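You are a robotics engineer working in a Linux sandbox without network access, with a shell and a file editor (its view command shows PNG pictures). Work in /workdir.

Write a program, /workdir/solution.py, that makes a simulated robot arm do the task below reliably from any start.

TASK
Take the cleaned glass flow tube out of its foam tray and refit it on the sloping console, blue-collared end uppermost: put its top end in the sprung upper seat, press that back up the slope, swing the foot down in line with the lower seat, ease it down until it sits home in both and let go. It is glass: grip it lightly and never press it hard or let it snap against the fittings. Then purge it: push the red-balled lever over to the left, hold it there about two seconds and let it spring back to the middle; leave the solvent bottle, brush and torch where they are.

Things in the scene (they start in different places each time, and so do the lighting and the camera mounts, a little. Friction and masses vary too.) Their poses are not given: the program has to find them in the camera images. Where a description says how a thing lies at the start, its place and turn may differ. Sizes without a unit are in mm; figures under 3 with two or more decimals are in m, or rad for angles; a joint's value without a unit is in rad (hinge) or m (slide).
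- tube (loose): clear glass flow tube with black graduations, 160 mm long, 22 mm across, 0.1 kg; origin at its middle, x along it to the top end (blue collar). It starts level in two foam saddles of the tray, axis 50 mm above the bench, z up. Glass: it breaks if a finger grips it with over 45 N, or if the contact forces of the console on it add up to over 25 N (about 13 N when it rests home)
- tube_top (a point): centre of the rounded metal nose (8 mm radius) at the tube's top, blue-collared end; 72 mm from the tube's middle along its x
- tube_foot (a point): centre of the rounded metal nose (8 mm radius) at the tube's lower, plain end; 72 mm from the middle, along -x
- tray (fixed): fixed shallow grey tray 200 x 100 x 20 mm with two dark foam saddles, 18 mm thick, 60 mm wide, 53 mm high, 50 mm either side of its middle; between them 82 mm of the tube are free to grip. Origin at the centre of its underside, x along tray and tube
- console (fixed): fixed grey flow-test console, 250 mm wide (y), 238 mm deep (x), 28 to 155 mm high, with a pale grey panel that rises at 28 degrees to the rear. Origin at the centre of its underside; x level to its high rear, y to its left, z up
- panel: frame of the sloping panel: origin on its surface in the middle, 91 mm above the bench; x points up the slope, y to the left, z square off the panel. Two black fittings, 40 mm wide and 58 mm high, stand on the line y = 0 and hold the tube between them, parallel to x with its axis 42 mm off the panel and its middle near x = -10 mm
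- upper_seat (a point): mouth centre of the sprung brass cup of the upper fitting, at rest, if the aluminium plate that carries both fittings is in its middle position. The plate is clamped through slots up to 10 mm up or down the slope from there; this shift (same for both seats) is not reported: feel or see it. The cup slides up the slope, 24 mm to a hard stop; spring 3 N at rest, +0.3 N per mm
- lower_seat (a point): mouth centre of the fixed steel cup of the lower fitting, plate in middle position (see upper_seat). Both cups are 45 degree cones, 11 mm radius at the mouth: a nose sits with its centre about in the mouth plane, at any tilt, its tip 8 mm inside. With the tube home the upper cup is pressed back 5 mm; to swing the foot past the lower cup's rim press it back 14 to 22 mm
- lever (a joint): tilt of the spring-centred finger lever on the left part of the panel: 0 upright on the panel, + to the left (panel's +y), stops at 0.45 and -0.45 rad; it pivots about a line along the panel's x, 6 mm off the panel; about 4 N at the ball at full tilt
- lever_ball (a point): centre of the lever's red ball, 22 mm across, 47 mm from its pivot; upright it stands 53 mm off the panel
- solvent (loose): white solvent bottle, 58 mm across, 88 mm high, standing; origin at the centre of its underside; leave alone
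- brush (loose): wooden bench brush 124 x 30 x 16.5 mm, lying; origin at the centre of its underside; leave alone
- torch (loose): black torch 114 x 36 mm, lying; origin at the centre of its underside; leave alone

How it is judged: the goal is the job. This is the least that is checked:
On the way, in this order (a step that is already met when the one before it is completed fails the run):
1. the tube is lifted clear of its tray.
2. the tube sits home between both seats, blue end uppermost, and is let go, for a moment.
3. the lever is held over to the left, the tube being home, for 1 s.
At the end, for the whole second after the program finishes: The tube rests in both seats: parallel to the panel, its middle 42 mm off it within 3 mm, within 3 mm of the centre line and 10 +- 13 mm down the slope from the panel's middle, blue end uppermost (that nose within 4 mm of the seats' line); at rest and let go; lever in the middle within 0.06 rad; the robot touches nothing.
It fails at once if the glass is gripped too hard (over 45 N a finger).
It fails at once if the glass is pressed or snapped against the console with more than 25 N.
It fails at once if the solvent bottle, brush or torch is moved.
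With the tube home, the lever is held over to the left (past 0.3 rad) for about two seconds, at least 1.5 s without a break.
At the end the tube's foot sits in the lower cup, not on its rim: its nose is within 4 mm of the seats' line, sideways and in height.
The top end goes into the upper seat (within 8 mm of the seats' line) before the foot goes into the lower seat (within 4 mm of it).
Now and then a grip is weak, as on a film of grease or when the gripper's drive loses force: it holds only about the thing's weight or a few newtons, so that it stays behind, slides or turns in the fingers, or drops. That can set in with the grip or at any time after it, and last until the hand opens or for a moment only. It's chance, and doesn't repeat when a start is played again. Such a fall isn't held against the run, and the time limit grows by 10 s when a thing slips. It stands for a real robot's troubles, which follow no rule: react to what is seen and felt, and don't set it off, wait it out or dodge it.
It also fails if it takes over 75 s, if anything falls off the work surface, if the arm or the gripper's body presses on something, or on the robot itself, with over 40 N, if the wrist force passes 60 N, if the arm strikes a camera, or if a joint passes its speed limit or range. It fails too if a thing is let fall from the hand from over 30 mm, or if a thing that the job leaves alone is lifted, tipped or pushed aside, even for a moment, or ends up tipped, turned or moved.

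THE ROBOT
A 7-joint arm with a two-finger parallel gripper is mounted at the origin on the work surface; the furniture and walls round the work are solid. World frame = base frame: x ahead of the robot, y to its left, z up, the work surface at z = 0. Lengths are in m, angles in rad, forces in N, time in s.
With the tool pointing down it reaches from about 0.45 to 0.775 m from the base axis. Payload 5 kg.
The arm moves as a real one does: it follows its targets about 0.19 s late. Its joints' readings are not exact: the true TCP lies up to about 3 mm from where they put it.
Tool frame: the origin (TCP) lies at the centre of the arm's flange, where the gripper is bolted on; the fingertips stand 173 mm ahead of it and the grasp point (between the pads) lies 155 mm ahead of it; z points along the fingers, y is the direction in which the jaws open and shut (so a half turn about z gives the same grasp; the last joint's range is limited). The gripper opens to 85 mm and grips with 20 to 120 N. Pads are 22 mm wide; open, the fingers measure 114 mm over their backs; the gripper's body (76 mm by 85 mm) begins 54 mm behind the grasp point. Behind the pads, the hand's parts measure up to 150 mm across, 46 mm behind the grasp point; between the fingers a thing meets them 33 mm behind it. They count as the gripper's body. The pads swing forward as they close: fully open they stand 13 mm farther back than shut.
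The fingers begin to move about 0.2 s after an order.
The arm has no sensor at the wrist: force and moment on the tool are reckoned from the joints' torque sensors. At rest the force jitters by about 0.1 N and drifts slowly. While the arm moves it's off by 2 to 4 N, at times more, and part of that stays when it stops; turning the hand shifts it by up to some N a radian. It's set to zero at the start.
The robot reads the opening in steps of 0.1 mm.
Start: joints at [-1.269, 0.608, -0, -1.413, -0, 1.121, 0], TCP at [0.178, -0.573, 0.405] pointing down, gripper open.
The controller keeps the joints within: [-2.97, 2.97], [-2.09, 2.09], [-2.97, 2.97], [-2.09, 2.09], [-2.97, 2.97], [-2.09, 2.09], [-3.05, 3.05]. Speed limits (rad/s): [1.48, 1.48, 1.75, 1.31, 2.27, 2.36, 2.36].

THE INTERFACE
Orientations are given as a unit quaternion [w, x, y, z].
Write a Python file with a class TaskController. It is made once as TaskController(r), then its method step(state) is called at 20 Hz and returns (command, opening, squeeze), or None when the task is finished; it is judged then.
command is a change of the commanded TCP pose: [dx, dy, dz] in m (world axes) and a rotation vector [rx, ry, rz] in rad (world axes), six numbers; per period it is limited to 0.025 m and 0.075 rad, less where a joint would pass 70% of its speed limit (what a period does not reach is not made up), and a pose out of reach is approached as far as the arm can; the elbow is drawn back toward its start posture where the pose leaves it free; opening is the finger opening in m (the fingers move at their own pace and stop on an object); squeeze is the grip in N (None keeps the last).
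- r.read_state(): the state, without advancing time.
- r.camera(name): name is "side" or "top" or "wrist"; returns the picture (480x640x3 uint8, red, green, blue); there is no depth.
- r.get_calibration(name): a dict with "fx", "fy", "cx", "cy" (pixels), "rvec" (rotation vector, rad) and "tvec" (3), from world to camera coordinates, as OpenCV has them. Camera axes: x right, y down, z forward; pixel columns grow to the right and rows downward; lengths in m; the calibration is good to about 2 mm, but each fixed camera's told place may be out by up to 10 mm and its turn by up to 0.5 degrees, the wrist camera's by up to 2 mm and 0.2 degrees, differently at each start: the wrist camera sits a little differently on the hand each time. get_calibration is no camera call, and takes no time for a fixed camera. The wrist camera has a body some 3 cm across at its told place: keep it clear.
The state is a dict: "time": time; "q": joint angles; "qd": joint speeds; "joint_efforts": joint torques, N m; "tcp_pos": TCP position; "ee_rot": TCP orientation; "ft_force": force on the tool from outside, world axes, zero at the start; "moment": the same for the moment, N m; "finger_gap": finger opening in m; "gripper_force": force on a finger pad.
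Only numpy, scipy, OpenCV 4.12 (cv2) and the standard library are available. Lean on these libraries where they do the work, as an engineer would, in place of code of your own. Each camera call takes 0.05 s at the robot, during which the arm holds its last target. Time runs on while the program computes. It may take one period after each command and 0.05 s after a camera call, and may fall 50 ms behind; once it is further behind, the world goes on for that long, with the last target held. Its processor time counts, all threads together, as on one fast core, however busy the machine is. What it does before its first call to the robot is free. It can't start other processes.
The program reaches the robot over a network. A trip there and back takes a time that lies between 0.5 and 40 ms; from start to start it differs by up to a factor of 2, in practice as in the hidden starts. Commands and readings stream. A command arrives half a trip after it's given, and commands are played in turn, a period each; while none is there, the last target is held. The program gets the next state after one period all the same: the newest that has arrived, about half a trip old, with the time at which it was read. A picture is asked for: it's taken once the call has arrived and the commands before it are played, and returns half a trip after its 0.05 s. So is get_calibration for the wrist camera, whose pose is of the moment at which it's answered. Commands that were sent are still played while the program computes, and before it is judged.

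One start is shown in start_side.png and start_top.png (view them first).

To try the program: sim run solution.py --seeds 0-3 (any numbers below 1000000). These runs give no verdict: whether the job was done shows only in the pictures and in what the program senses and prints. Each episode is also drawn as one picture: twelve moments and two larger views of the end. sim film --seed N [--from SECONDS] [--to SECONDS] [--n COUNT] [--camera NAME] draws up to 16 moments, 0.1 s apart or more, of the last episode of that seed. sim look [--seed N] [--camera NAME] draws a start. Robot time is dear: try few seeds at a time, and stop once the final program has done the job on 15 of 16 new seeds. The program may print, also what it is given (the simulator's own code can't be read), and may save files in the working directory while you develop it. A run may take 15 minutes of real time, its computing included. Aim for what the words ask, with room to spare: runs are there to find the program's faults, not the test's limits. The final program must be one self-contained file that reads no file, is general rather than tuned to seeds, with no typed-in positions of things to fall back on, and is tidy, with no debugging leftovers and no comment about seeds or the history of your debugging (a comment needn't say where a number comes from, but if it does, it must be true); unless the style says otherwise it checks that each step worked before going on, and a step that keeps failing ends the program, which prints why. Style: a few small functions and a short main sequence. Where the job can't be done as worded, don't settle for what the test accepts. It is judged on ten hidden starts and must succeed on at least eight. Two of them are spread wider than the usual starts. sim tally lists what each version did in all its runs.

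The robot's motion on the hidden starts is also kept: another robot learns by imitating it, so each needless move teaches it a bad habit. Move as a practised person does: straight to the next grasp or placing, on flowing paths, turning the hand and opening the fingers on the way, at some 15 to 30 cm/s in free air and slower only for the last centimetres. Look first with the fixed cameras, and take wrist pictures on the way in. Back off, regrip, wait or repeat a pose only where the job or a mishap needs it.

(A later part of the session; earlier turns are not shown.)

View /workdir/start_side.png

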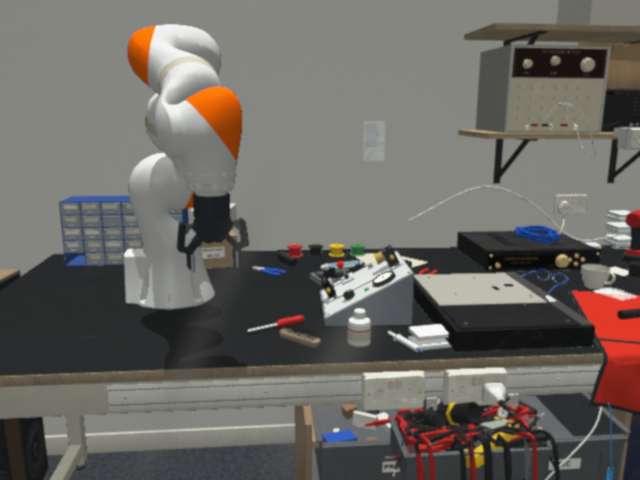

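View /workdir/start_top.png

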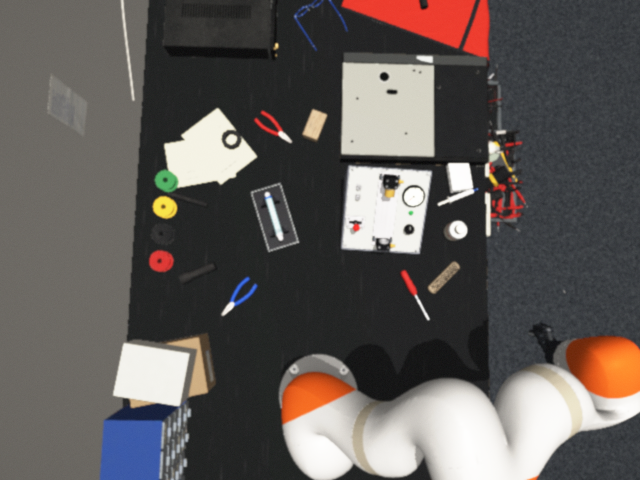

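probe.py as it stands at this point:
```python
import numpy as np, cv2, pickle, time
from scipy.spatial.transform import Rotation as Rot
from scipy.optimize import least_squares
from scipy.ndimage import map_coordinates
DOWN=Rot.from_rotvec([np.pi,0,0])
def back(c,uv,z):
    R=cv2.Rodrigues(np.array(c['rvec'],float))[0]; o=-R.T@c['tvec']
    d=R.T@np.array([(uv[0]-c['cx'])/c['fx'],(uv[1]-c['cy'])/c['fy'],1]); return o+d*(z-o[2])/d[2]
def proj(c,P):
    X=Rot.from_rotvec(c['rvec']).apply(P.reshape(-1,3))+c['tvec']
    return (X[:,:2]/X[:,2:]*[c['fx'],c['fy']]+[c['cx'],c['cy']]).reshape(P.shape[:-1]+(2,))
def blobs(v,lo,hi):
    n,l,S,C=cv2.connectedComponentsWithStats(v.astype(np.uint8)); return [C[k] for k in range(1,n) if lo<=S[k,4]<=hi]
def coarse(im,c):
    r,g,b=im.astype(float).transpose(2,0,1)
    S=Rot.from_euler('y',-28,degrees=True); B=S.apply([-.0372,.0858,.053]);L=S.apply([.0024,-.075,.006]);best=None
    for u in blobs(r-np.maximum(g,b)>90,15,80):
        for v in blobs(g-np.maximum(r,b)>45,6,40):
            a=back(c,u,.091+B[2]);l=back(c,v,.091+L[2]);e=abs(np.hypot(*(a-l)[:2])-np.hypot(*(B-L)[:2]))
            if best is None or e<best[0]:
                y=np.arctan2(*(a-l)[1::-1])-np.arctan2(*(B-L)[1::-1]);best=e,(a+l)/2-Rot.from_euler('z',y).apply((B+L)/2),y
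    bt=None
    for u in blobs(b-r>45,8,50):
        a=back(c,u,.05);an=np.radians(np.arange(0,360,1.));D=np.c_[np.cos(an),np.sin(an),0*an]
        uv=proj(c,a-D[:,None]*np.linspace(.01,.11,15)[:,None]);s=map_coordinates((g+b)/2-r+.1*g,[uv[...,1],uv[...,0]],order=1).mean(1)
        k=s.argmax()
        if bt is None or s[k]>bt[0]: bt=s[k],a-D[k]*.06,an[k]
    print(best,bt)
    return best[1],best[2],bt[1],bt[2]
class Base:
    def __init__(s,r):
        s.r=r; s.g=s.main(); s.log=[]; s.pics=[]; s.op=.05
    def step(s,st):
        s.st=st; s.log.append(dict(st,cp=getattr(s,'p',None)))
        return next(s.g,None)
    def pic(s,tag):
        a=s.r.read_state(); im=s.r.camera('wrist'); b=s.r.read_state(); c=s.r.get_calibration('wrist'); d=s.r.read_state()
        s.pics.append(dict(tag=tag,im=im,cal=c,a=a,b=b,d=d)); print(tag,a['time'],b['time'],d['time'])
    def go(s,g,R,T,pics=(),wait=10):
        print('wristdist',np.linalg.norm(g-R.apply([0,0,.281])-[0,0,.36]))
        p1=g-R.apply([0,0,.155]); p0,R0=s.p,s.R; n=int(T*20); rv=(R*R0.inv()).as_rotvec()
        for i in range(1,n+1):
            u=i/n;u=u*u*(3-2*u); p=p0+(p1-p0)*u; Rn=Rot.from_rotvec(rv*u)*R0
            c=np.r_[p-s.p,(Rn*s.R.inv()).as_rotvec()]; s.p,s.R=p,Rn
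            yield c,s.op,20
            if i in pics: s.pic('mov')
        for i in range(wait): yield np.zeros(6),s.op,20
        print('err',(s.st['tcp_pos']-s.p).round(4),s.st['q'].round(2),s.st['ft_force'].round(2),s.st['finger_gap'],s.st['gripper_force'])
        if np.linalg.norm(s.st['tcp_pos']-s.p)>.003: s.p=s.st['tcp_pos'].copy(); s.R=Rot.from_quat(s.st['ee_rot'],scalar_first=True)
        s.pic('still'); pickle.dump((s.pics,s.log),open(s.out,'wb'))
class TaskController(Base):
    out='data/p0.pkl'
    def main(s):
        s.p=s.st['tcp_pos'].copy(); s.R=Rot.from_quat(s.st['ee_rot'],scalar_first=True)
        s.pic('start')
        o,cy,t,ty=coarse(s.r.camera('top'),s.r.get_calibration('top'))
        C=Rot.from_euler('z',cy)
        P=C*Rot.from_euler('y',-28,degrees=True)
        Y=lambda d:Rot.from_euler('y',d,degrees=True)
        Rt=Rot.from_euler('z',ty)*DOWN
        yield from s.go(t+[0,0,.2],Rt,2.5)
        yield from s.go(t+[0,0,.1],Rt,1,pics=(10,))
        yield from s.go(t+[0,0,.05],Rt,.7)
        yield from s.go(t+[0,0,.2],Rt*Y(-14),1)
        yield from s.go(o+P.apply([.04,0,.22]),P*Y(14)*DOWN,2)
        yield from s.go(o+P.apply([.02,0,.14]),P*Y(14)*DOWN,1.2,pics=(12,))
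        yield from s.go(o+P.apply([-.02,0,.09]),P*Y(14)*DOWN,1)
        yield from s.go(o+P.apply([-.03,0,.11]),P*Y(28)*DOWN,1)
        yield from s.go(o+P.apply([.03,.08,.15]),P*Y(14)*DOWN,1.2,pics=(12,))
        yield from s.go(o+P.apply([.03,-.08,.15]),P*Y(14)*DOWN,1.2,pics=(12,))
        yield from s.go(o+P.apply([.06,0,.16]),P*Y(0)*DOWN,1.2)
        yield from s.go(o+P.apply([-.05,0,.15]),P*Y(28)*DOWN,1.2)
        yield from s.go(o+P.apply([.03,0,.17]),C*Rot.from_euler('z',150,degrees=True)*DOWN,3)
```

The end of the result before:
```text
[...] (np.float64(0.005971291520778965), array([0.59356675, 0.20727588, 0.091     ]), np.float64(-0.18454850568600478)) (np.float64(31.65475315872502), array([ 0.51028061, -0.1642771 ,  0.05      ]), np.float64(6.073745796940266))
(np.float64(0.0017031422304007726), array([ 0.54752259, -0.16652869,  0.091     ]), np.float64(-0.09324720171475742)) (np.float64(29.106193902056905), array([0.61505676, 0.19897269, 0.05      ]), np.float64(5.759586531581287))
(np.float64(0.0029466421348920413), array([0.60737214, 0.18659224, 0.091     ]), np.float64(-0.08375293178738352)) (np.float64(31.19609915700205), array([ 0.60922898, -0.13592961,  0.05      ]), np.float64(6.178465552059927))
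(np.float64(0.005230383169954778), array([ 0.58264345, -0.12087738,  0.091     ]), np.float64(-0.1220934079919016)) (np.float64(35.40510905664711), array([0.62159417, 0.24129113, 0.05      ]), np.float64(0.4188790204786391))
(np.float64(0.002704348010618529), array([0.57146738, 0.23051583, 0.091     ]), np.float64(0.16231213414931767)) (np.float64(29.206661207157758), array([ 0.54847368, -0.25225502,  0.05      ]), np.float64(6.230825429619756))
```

```bash
cd /workdir; sed -i 's/if bt is None or s\[k\]>bt\[0\]:/if a[0]>.45 and a[0]<.75 and (bt is None or s[k]>bt[0]):/' lib.txt probe.py
cat > show.py <<'E'
import pickle,cv2,numpy as np,sys
from scipy.spatial.transform import Rotation as Rot
P,L=pickle.load(open(f'data/{sys.argv[1]}.pkl','rb'))
for i,p in enumerate(P):
    cv2.imwrite(f'data/{sys.argv[1]}_{i}.png',p['im'][...,::-1])
    c=p['cal'];R=cv2.Rodrigues(np.array(c['rvec'],float))[0]; o=-R.T@c['tvec']
    for k in ('b','d') if p['tag']=='mov' else 'd':
        s=p[k];Q=Rot.from_quat(s['ee_rot'],scalar_first=True)
        print(i,p['tag'],k,(Q.inv().apply(o-s['tcp_pos'])*1000).round(2),(Q.inv()*Rot.from_matrix(R.T)).as_euler('xyz',degrees=True).round(3))
S=[cv2.putText(p['im'][...,::-1].copy(),str(i),(5,25),0,1,(0,0,255),2) for i,p in enumerate(P) if p['tag']=='still'][-12:]
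while len(S)%3: S.append(S[0]*0)
cv2.imwrite('m.png',np.vstack([np.hstack(S[i:i+3]) for i in range(0,len(S),3)]))
E
sim run probe.py --seeds 0; python3 show.py p0
```

View /workdir/m.png

```text
seed 0: ran (27.62 s)
  peaks (forces smoothed over 0.04 s; joint_speed as a share of its limit): {'wrist_N': 1.65, 'joint_speed': 0.53}
  printed:
    start 0.0 0.0583 0.075
    (np.float64(0.0058938744990394976), array([0.59326193, 0.16583038, 0.091     ]), np.float64(-0.2543289638354851)) (np.float64(37.36113729072017), array([ 0.52121688, -0.10480662,  0.05      ]), np.float64(0.3141592653589793))
    wristdist 0.5584733314830775
    err [-0.0001 -0.0001 -0.    ] [-0.43  0.48  0.31 -1.64 -0.16  1.04 -0.39] [-4.   -3.05 -1.6 ] 0.05 0.0
    still 3.15 3.2167 3.2333
    wristdist 0.5363697064318671
    mov 3.7333 3.8 3.8167
    err [-0.      0.      0.0001] [-0.32  0.61  0.16 -1.72 -0.13  0.82 -0.41] [-6.07 -3.07 -0.27] 0.05 0.0
    still 4.8167 4.8833 4.9083
    wristdist 0.5320643400734608
    err [-0.     -0.      0.0001] [-0.27  0.7   0.1  -1.73 -0.09  0.72 -0.44] [-4.86 -2.07 -1.19] 0.05 0.0
    still 6.1083 6.175 6.1917
    wristdist 0.6137766471649734
    err [-0.     -0.     -0.0002] [-0.15  0.6   0.02 -1.45 -0.12  1.31 -0.41] [-3.24 -2.31 -1.12] 0.05 0.0
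    still 7.6917 7.7583 7.775
    wristdist 0.5478327847633955
    err [ 0.     -0.0001 -0.    ] [ 0.44  0.35 -0.04 -1.68 -0.17  0.92  0.75] [-4.34 -2.01 -0.44] 0.05 0.0
    still 10.275 10.3417 10.3667
    wristdist 0.536675950355266
    mov 10.9667 11.0333 11.05
    err [-0.      0.      0.0001] [ 0.43  0.48 -0.06 -1.72 -0.17  0.75  0.75] [-2.32 -1.02 -2.2 ] 0.05 0.0
    still 12.15 12.2167 12.2333
    wristdist 0.5148383432385402
    err [ 0.     -0.      0.0001] [ 0.47  0.57 -0.09 -1.78 -0.18  0.6   0.79] [-6.16 -0.88 -1.2 ] 0.05 0.0
    still 13.7333 13.8 13.825
    wristdist 0.5580273513574561
    err [-0.  0. -0.] [ 0.33  0.6   0.02 -1.65 -0.01  0.89  0.61] [-4.7  -1.58 -0.36] 0.05 0.0
    still 15.325 15.3917 15.4083
    wristdist 0.5927243980906941
    mov 16.0083 16.075 16.0917
    err [-0.     -0.0001 -0.    ] [ 0.55  0.58 -0.08 -1.53 -0.16  0.87  0.83] [-3.67 -1.88 -1.57] 0.05 0.0
    still 17.1917 17.2667 17.2833
    wristdist 0.5021947271651369
    mov 17.8833 17.95 17.9667
    err [ 0.      0.0001 -0.    ] [ 0.32  0.39 -0.09 -1.82 -0.12  0.72  0.58] [-3.37 -1.53 -2.5 ] 0.05 0.0
    still 19.0667 19.1333 19.15
    wristdist 0.5110773998617704
    err [-0.     -0.0001 -0.    ] [ 0.61  0.42 -0.22 -1.8  -0.39  0.58  0.96] [-2.15 -1.16 -2.69] 0.05 0.0
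    still 20.85 20.925 20.9417
    wristdist 0.5340540754704014
    err [ 0. -0.  0.] [ 0.38  0.51  0.01 -1.72 -0.    0.91  0.64] [-3.72 -0.05 -0.88] 0.05 0.0
    still 22.6417 22.7083 22.725
    wristdist 0.5971272349312768
    err [-0.  0. -0.] [ 0.1   0.56  0.31 -1.51 -0.18  1.1  -1.91] [-0.77 -7.37  0.95] 0.05 0.0
    still 26.225 26.2917 26.3083
seed 0 drawn, picture: /workdir/pics/film_3_0.png
1 run
0 start d [78.78  0.34 30.44] [-1.8041e+01  3.1000e-02  9.0011e+01]
1 still d [78.78  0.35 30.44] [-1.8041e+01  3.1000e-02  9.0011e+01]
2 mov b [78.78  0.35 32.56] [-1.8043e+01  2.8000e-02  9.0013e+01]
2 mov d [78.78  0.35 30.44] [-1.8041e+01  3.1000e-02  9.0011e+01]
3 still d [78.78  0.34 30.44] [-1.8041e+01  3.0000e-02  9.0011e+01]
4 still d [78.78  0.34 30.44] [-1.8042e+01  3.1000e-02  9.0011e+01]
5 still d [78.78  0.35 30.43] [-1.8041e+01  3.1000e-02  9.0011e+01]
6 still d [78.78  0.34 30.44] [-1.8042e+01  3.1000e-02  9.0011e+01]
7 mov b [78.78  0.36 31.92] [-1.8041e+01  3.0000e-02  9.0012e+01]
7 mov d [78.78  0.35 30.44] [-1.8041e+01  3.1000e-02  9.0011e+01]
8 still d [78.78  0.35 30.44] [-1.8041e+01  3.1000e-02  9.0011e+01]
9 still d [78.78  0.35 30.44] [-1.8041e+01  3.1000e-02  9.0011e+01]
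10 still d [78.78  0.35 30.44] [-1.8041e+01  3.1000e-02  9.0011e+01]
11 mov b [78.95 -1.13 29.  ] [-1.7785e+01  2.9000e-02  9.0008e+01]
11 mov d [78.78  0.35 30.44] [-1.8042e+01  3.1000e-02  9.0011e+01]
12 still d [78.79  0.35 30.44] [-1.8041e+01  3.1000e-02  9.0012e+01]
13 mov b [78.8   3.3  30.44] [-1.8042e+01  3.4000e-02  9.0015e+01]
13 mov d [78.78  0.35 30.44] [-1.8042e+01  3.1000e-02  9.0011e+01]
14 still d [78.78  0.35 30.44] [-1.8042e+01  3.1000e-02  9.0011e+01]
15 still d [78.78  0.34 30.44] [-1.8041e+01  3.1000e-02  9.0011e+01]
16 still d [78.78  0.35 30.44] [-1.8042e+01  3.1000e-02  9.0011e+01]
17 still d [78.78  0.35 30.43] [-1.8041e+01  3.1000e-02  9.0011e+01]
```

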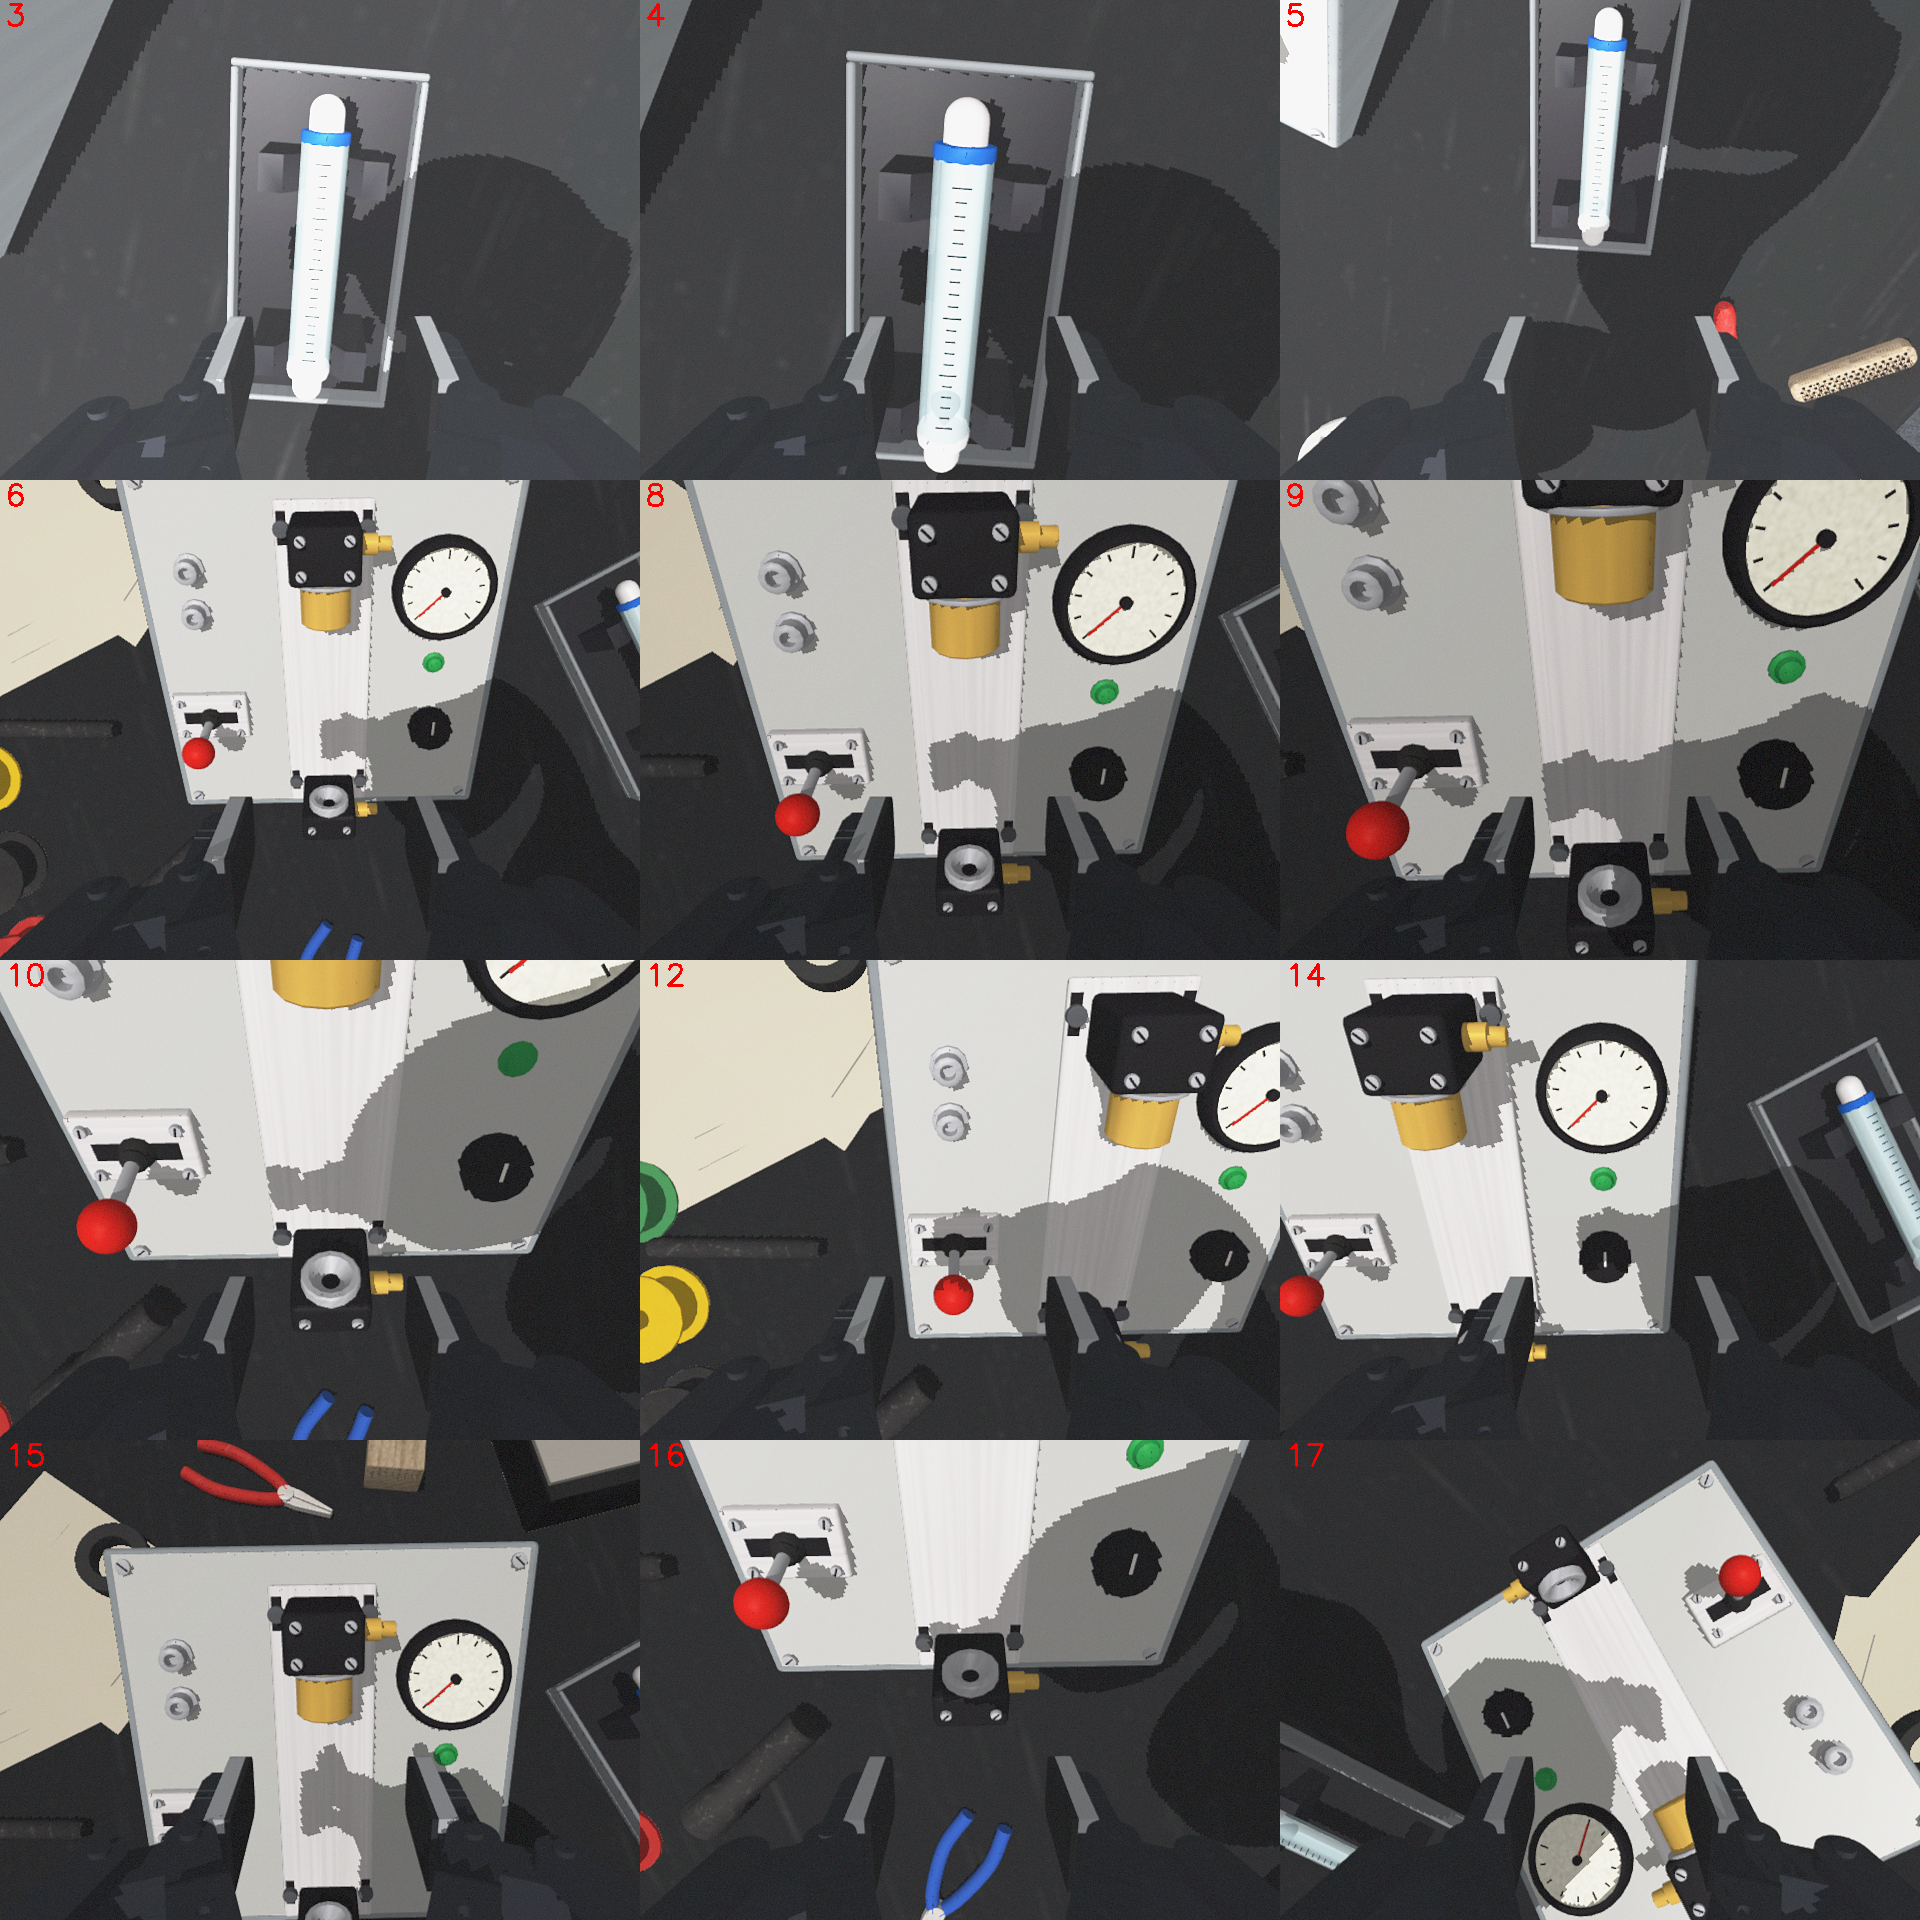

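```bash
cd /workdir; python3 -c "import matplotlib; print(matplotlib.__version__)"; cat > plot.py <<'E'
import numpy as np,cv2
def plot(t,panels,fn='m2.png',W=1700,H=260):
    out=[];cols=[(0,0,220),(0,150,0),(220,0,0),(0,0,0),(200,0,200),(0,160,200),(160,160,0)]
    for name,Y in panels:
        Y=np.array(Y,float).reshape(len(t),-1);im=np.full((H,W,3),255,np.uint8);lo,hi=np.nanmin(Y),np.nanmax(Y)+1e-9
        X=lambda x:50+(x-t[0])/(t[-1]-t[0])*(W-60);Z=lambda y:H-15-(y-lo)/(hi-lo)*(H-30)
        stp=10**np.floor(np.log10((hi-lo)/2)); stp*=2 if (hi-lo)/stp>10 else 1
        for g in np.arange(np.ceil(lo/stp)*stp,hi,stp): cv2.line(im,(50,int(Z(g))),(W,int(Z(g))),(220,)*3);cv2.putText(im,f'{g:.3g}',(0,int(Z(g))+4),0,.4,0)
        for g in np.arange(np.ceil(t[0]),t[-1]): cv2.line(im,(int(X(g)),0),(int(X(g)),H),(220,)*3);cv2.putText(im,f'{g:.0f}',(int(X(g)),H-2),0,.4,0)
        for k in range(Y.shape[1]): cv2.polylines(im,[np.c_[X(t),Z(Y[:,k])].astype(np.int32)],False,cols[k%7],1,cv2.LINE_AA)
        cv2.putText(im,name,(60,14),0,.5,0);out.append(im)
    cv2.imwrite(fn,np.vstack(out))
E
python3 -c "
import pickle,numpy as np
from plot import plot
P,L=pickle.load(open('data/p0.pkl','rb'))
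g=lambda k:np.array([l[k] for l in L]);t=g('time')
plot(t,[(k,g(k)) for k in ('ft_force','moment','qd','tcp_pos')])
import cv2
a=cv2.imread('data/p0_8.png');b=cv2.imread('data/p0_4.png')
cv2.imwrite('m.png',np.hstack([cv2.resize(a[:260,230:580],None,fx=3.5,fy=3.5,interpolation=cv2.INTER_NEAREST),cv2.resize(b[80:340,240:400],None,fx=3.5,fy=3.5,interpolation=cv2.INTER_NEAREST)]))
"
```

View /workdir/m2.png

View /workdir/m.png

```text
Traceback (most recent call last):
  File "<string>", line 1, in <module>
    import matplotlib; print(matplotlib.__version__)
    ^^^^^^^^^^^^^^^^^
ModuleNotFoundError: No module named 'matplotlib'
```

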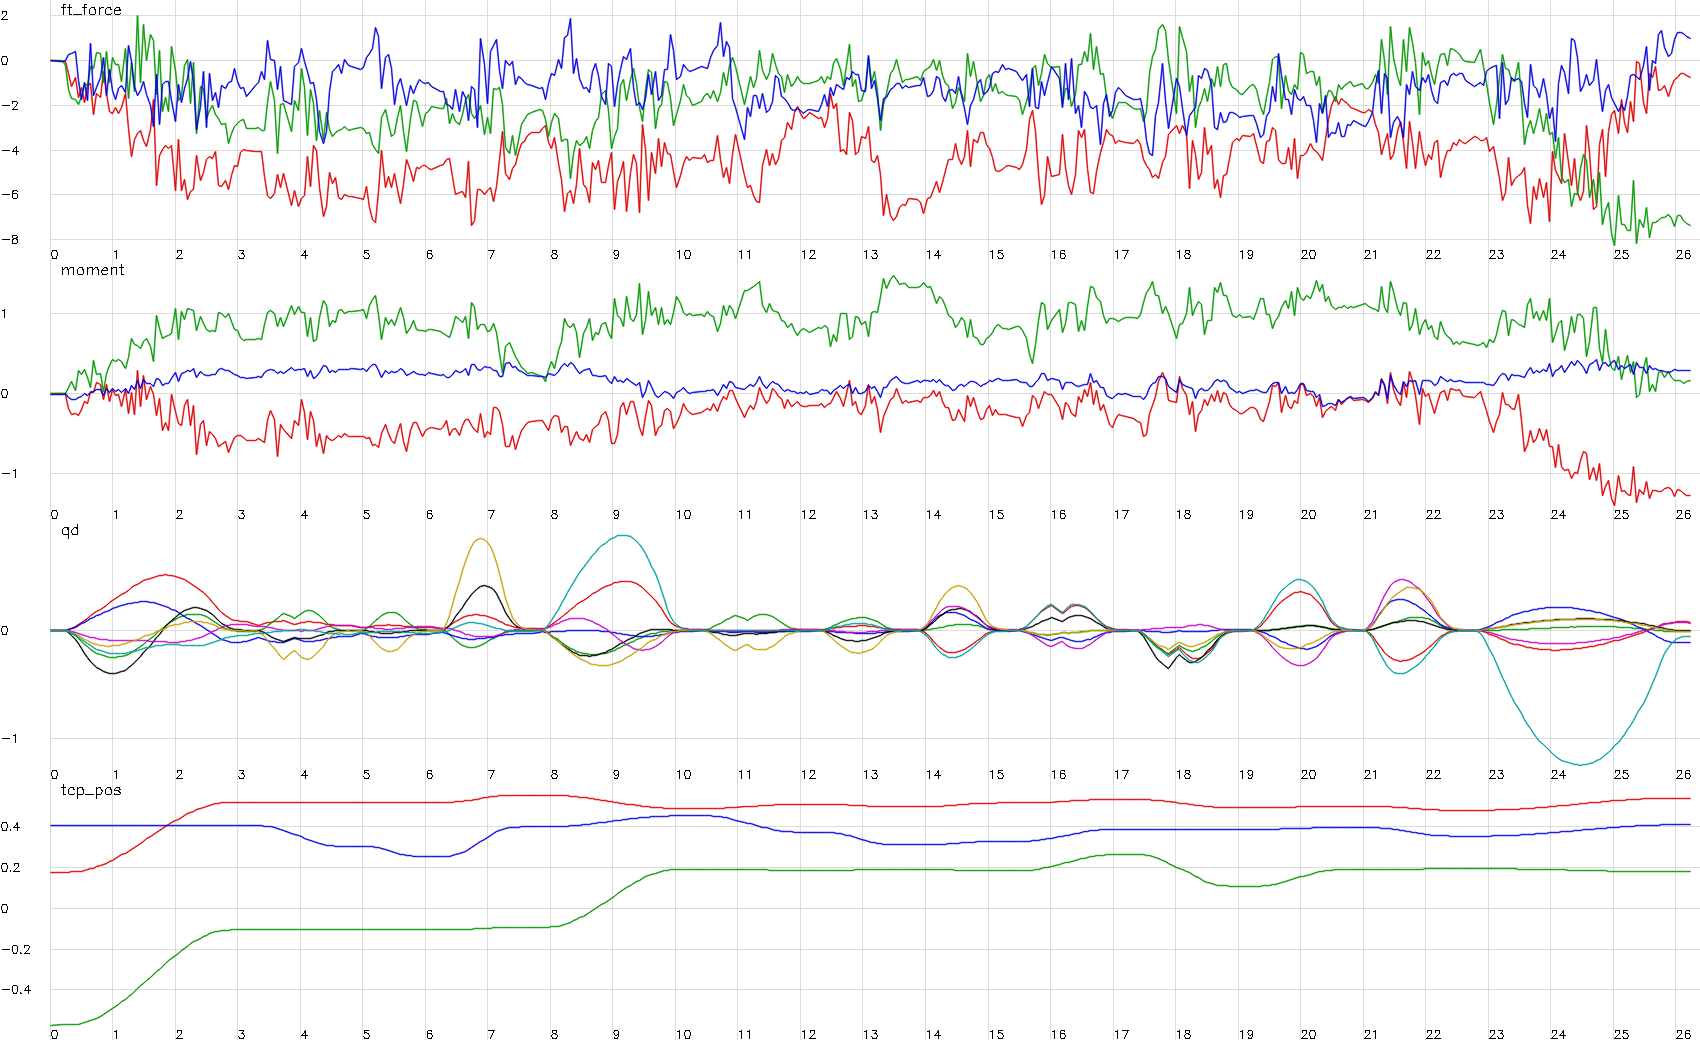

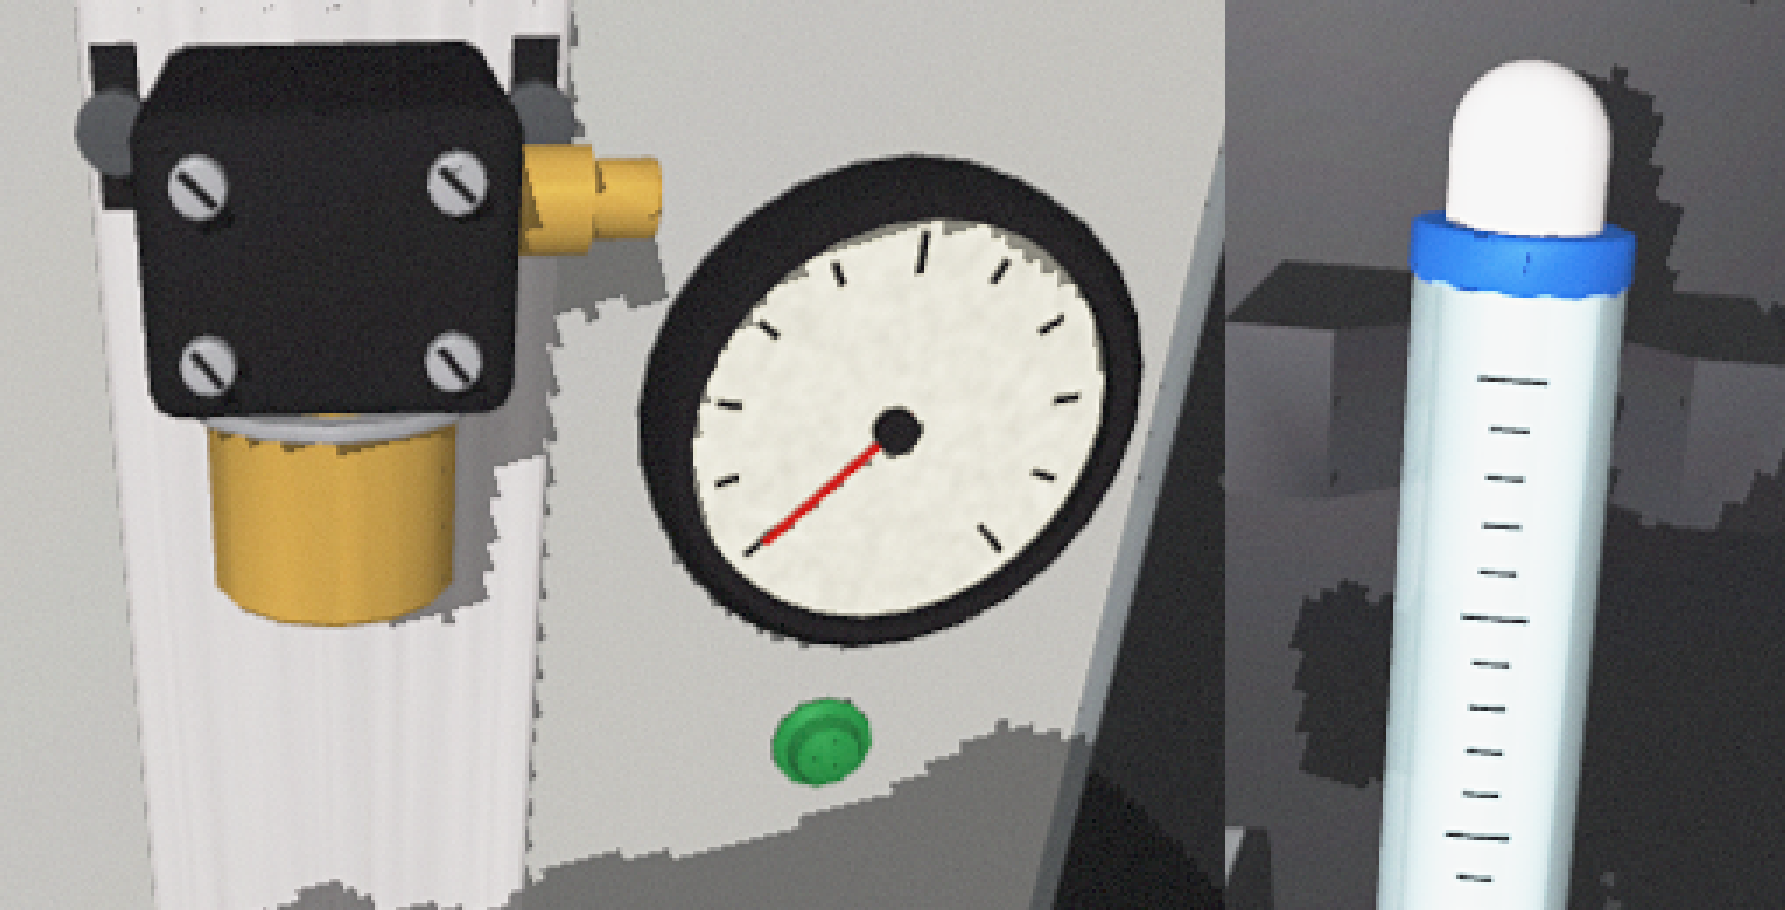

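```bash
cd /workdir; cat > ba.py <<'E'
exec(open('lib.txt').read())
P,L=pickle.load(open('data/p0.pkl','rb'))
# hand-read rough pixels (picture index: uv)
M={'ball':{6:(198,273),8:(157,335),9:(97,350),10:(107,266),12:(313,335),15:None,16:(121,163),17:(460,136)},
'lamp':{6:(433,182),8:(464,212),9:(506,187),10:(518,98),12:(593,218),14:(323,218),15:(446,314),17:(266,339)},
'hub':{6:(446,113),8:(486,123),9:(546,58),12:(632,136),14:(321,136),15:(456,239),17:(297,420)},
'knob':{6:(430,248),8:(458,293),9:(495,293),10:(496,207),12:(579,295),14:(325,297),16:(486,122),17:(227,272)},
's1':{6:(299,62),8:(286,53),12:(500,75),14:(79,76),15:(295,189)},
's2':{6:(350,61),8:(360,52),12:(569,74),14:(147,75),15:(351,189)},
's3':{6:(300,97),8:(289,104),12:(492,121),14:(92,122),15:(296,225)},
's4':{6:(349,97),8:(359,103),12:(557,121),14:(158,121),15:(350,224)},
'l1':{6:(312,351),8:(308,427),9:(301,467),10:(305,364),16:(306,275),17:(280,102)},
'l2':{6:(346,351),8:(352,427),9:(359,466),10:(357,364),16:(356,275),17:(243,125)},
'hole':{6:(329,323),8:(329,389),9:(329,417),10:(330,321),16:(330,235)},
'c1':{6:(199,315),8:(168,370),9:(131,390),10:(142,291),12:(283,370),16:(149,220),17:(426,40)},
'c2':{6:(458,310),8:(489,364),9:(526,381),14:(373,364),16:(509,214),17:(157,208)}}
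def refine(n,im,uv,c):
    r,g,b=im.astype(float).transpose(2,0,1);s=r+g+b+30
    rad={'ball':50,'lamp':30,'hub':14,'knob':50,'hole':14}.get(n,13)
    x0,y0=max(uv[0]-rad,0),max(uv[1]-rad,0);w=np.s_[y0:uv[1]+rad+1,x0:uv[0]+rad+1]
    if n=='ball':m=((r-g)/s)[w]>.2
    elif n=='lamp':m=((g-r)/s)[w]>.1
    elif n in('hub','knob','hole'):v=r[w];m=v<(np.percentile(v,2)+np.percentile(v,70))/2
    elif n[0]=='c':return np.array(uv,float)
    else:v=g[w];m=cv2.morphologyEx((v>(np.percentile(v,97)+np.percentile(v,20))/2).astype(np.uint8),cv2.MORPH_CLOSE,np.ones((4+1,4+1)))
    cs=cv2.findContours(m.astype(np.uint8),cv2.RETR_EXTERNAL,cv2.CHAIN_APPROX_NONE)[0]
    k=max(cs,key=lambda k:cv2.pointPolygonTest(k,(float(uv[0]-x0),float(uv[1]-y0)),True));mo=cv2.moments(cv2.convexHull(k))
    return np.array([mo['m10']/mo['m00']+x0,mo['m01']/mo['m00']+y0])
obs=[(j,i,refine(n,P[i]['im'],uv,P[i]['cal'])) for j,n in enumerate(M) for i,uv in M[n].items() if uv]
def cam(i,d):
    c=dict(P[i]['cal']);D=Rot.from_rotvec(d[:3]);c['rvec']=(D*Rot.from_rotvec(c['rvec'])).as_rotvec();c['tvec']=D.apply(c['tvec'])+d[3:];return c
def f(x): return np.r_[np.concatenate([proj(cam(i,x[:6]),x[6:].reshape(-1,3)[j])-uv for j,i,uv in obs]),x[:3]/.003*.3,x[3:6]/.002*.3]
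s=least_squares(f,np.r_[np.zeros(6),np.tile([.58,.17,.1],len(M))],loss='soft_l1',f_scale=.5,x_scale=.001)
print('mount',np.degrees(s.x[:3]),s.x[3:6]*1e3);X=s.x[6:].reshape(-1,3);D=dict(zip(M,X))
res=s.fun[:-6].reshape(-1,2)
up=(D['s1']+D['s2']+D['s3']+D['s4'])/4;lo=(D['l1']+D['l2'])/2;ax=up-lo;print('slope',np.degrees(np.arctan2(ax[2],np.hypot(*ax[:2]))),np.arctan2(ax[1],ax[0]))
Q=Rot.from_euler('z',np.arctan2(ax[1],ax[0]))*Rot.from_euler('y',-28,degrees=True)
o=up-Q.apply([0,0,.059]);o=o+Q.apply([1,0,0])*(.091-o[2])/np.sin(np.radians(28));print(o)
for j,n in enumerate(M): print(n,(Q.inv().apply(D[n]-o)*1e3).round(2),np.array([np.linalg.norm(r) for r,ob in zip(res,obs) if ob[0]==j]).round(2))
pickle.dump((s.x[:6],Q,o),open('data/ba.pkl','wb'))
# brass silhouette
def brass(x):
    out=[]
    for i in (6,8,9,10,12,14,15):
        r,g,b=P[i]['im'].astype(float).transpose(2,0,1);m=((r-b)/(r+g+b+30)>.14).astype(np.uint8)
        c=cam(i,s.x[:6]);a=np.linspace(0,2*np.pi,90);ring=lambda xx:np.c_[xx+0*a,x[1]+x[3]*np.cos(a),x[2]+x[3]*np.sin(a)]/1e3
        h=cv2.convexHull(proj(c,Q.apply(np.r_[ring(x[0]),ring(x[0]+60)])+o).astype(np.float32))
        if i not in C:
            u=proj(c,Q.apply([.07,0,.05])+o);k=max(cv2.findContours(m,cv2.RETR_EXTERNAL,cv2.CHAIN_APPROX_NONE)[0],key=lambda k:cv2.pointPolygonTest(k,tuple(u),True))[:,0]
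            C[i]=k[k[:,1]>k[:,1].min()*.6+k[:,1].max()*.4].astype(float)
        out+=[cv2.pointPolygonTest(h,tuple(p),True)-.45 for p in C[i]]
    return np.array(out)
C={};b=least_squares(brass,[60,.1,42,14],diff_step=None,loss='soft_l1',jac=lambda x:np.array([(brass(x+e*.05)-brass(x))/.05 for e in np.eye(4)]).T);print(b.x,b.fun.std())
# moving pictures: timing
g=lambda k:np.array([l[k] for l in L])
for i in (7,11,13):
    p=P[i];print(i,[p[k]['time'] for k in 'abd'])
    for n in ('lamp','hub'):
        u=proj(cam(i,s.x[:6]),D[n]);uv=refine(n,p['im'],u.astype(int),None)
        v=(p['d']['tcp_pos']-p['b']['tcp_pos'])/(p['d']['time']-p['b']['time']);du=(proj(cam(i,s.x[:6]),D[n]+v*.01)-u)/.01
        print(n,uv-u,du,'picture is older than d by',(uv-u)@du/(du@du))
E
python3 ba.py
```

```text
mount [ 0.31993007 -0.00981489  0.00887477] [ 0.88487148  4.50557847 -1.90771381]
slope 28.565136410056542 -0.23646169763160846
[0.58551087 0.1686823  0.091     ]
ball [-35.84  88.22  51.21] [0.44 0.62 1.75 0.52 0.63 0.63 0.4 ]
lamp [  4.35 -78.21  -0.83] [0.2  0.11 0.64 0.58 0.4  0.47 0.84 0.46]
hub [ 59.17 -78.36   9.28] [0.26 0.06 0.52 0.46 0.66 0.77 0.89]
knob [-45.86 -78.51   9.97] [0.35 0.34 0.42 0.54 0.28 0.14 0.21 0.22]
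s1 [102.67  13.16  59.1 ] [0.98 1.3  1.22 3.12 0.49]
s2 [102.74 -13.22  60.07] [0.31 0.69 1.27 2.48 1.6 ]
s3 [84.85 13.28 59.37] [1.04 1.43 1.21 3.25 0.27]
s4 [ 84.22 -13.22  57.46] [4.39 0.16 1.05 0.72 1.22]
l1 [-105.44   13.04   57.14] [0.55 0.06 0.67 0.68 0.44 0.4 ]
l2 [-105.53  -13.04   56.93] [0.12 0.08 0.37 0.59 0.38 0.41]
hole [-92.53   0.1   40.82] [1.13 1.54 0.1  0.72 0.63]
c1 [-117.22  111.65    1.04] [0.39 0.79 1.01 1.34 2.18 0.09 0.48]
c2 [-118.92 -112.25   -1.1 ] [0.54 0.57 0.4  0.63 0.57 1.15]
[52.29191563 -0.1350897  39.68212853 14.66035138] 0.7467735566724414
7 [10.9667, 11.0333, 11.05]
lamp [-2.04704372 -2.1480417 ] [-30.01875354 -29.10969097] picture is older than d by 0.07090566441618916
hub [-2.30791273 -0.65173484] [-38.43154104 -10.30623891] picture is older than d by 0.0602662094121407
11 [16.0083, 16.075, 16.0917]
lamp [-5.86947082 -9.24287835] [-124.18461985   12.99977294] picture is older than d by 0.03904495854643169
hub [ -4.56410337 -10.27412958] [-136.21960488  -22.21886209] picture is older than d by 0.04462068155168056
13 [17.8833, 17.95, 17.9667]
lamp [18.98609714 -0.09680975] [297.93503025  -2.05824252] picture is older than d by 0.0637248322627166
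hub [ 9.10716464 10.6131322 ] [344.03431799  -2.46905103] picture is older than d by 0.0262489268155117
```

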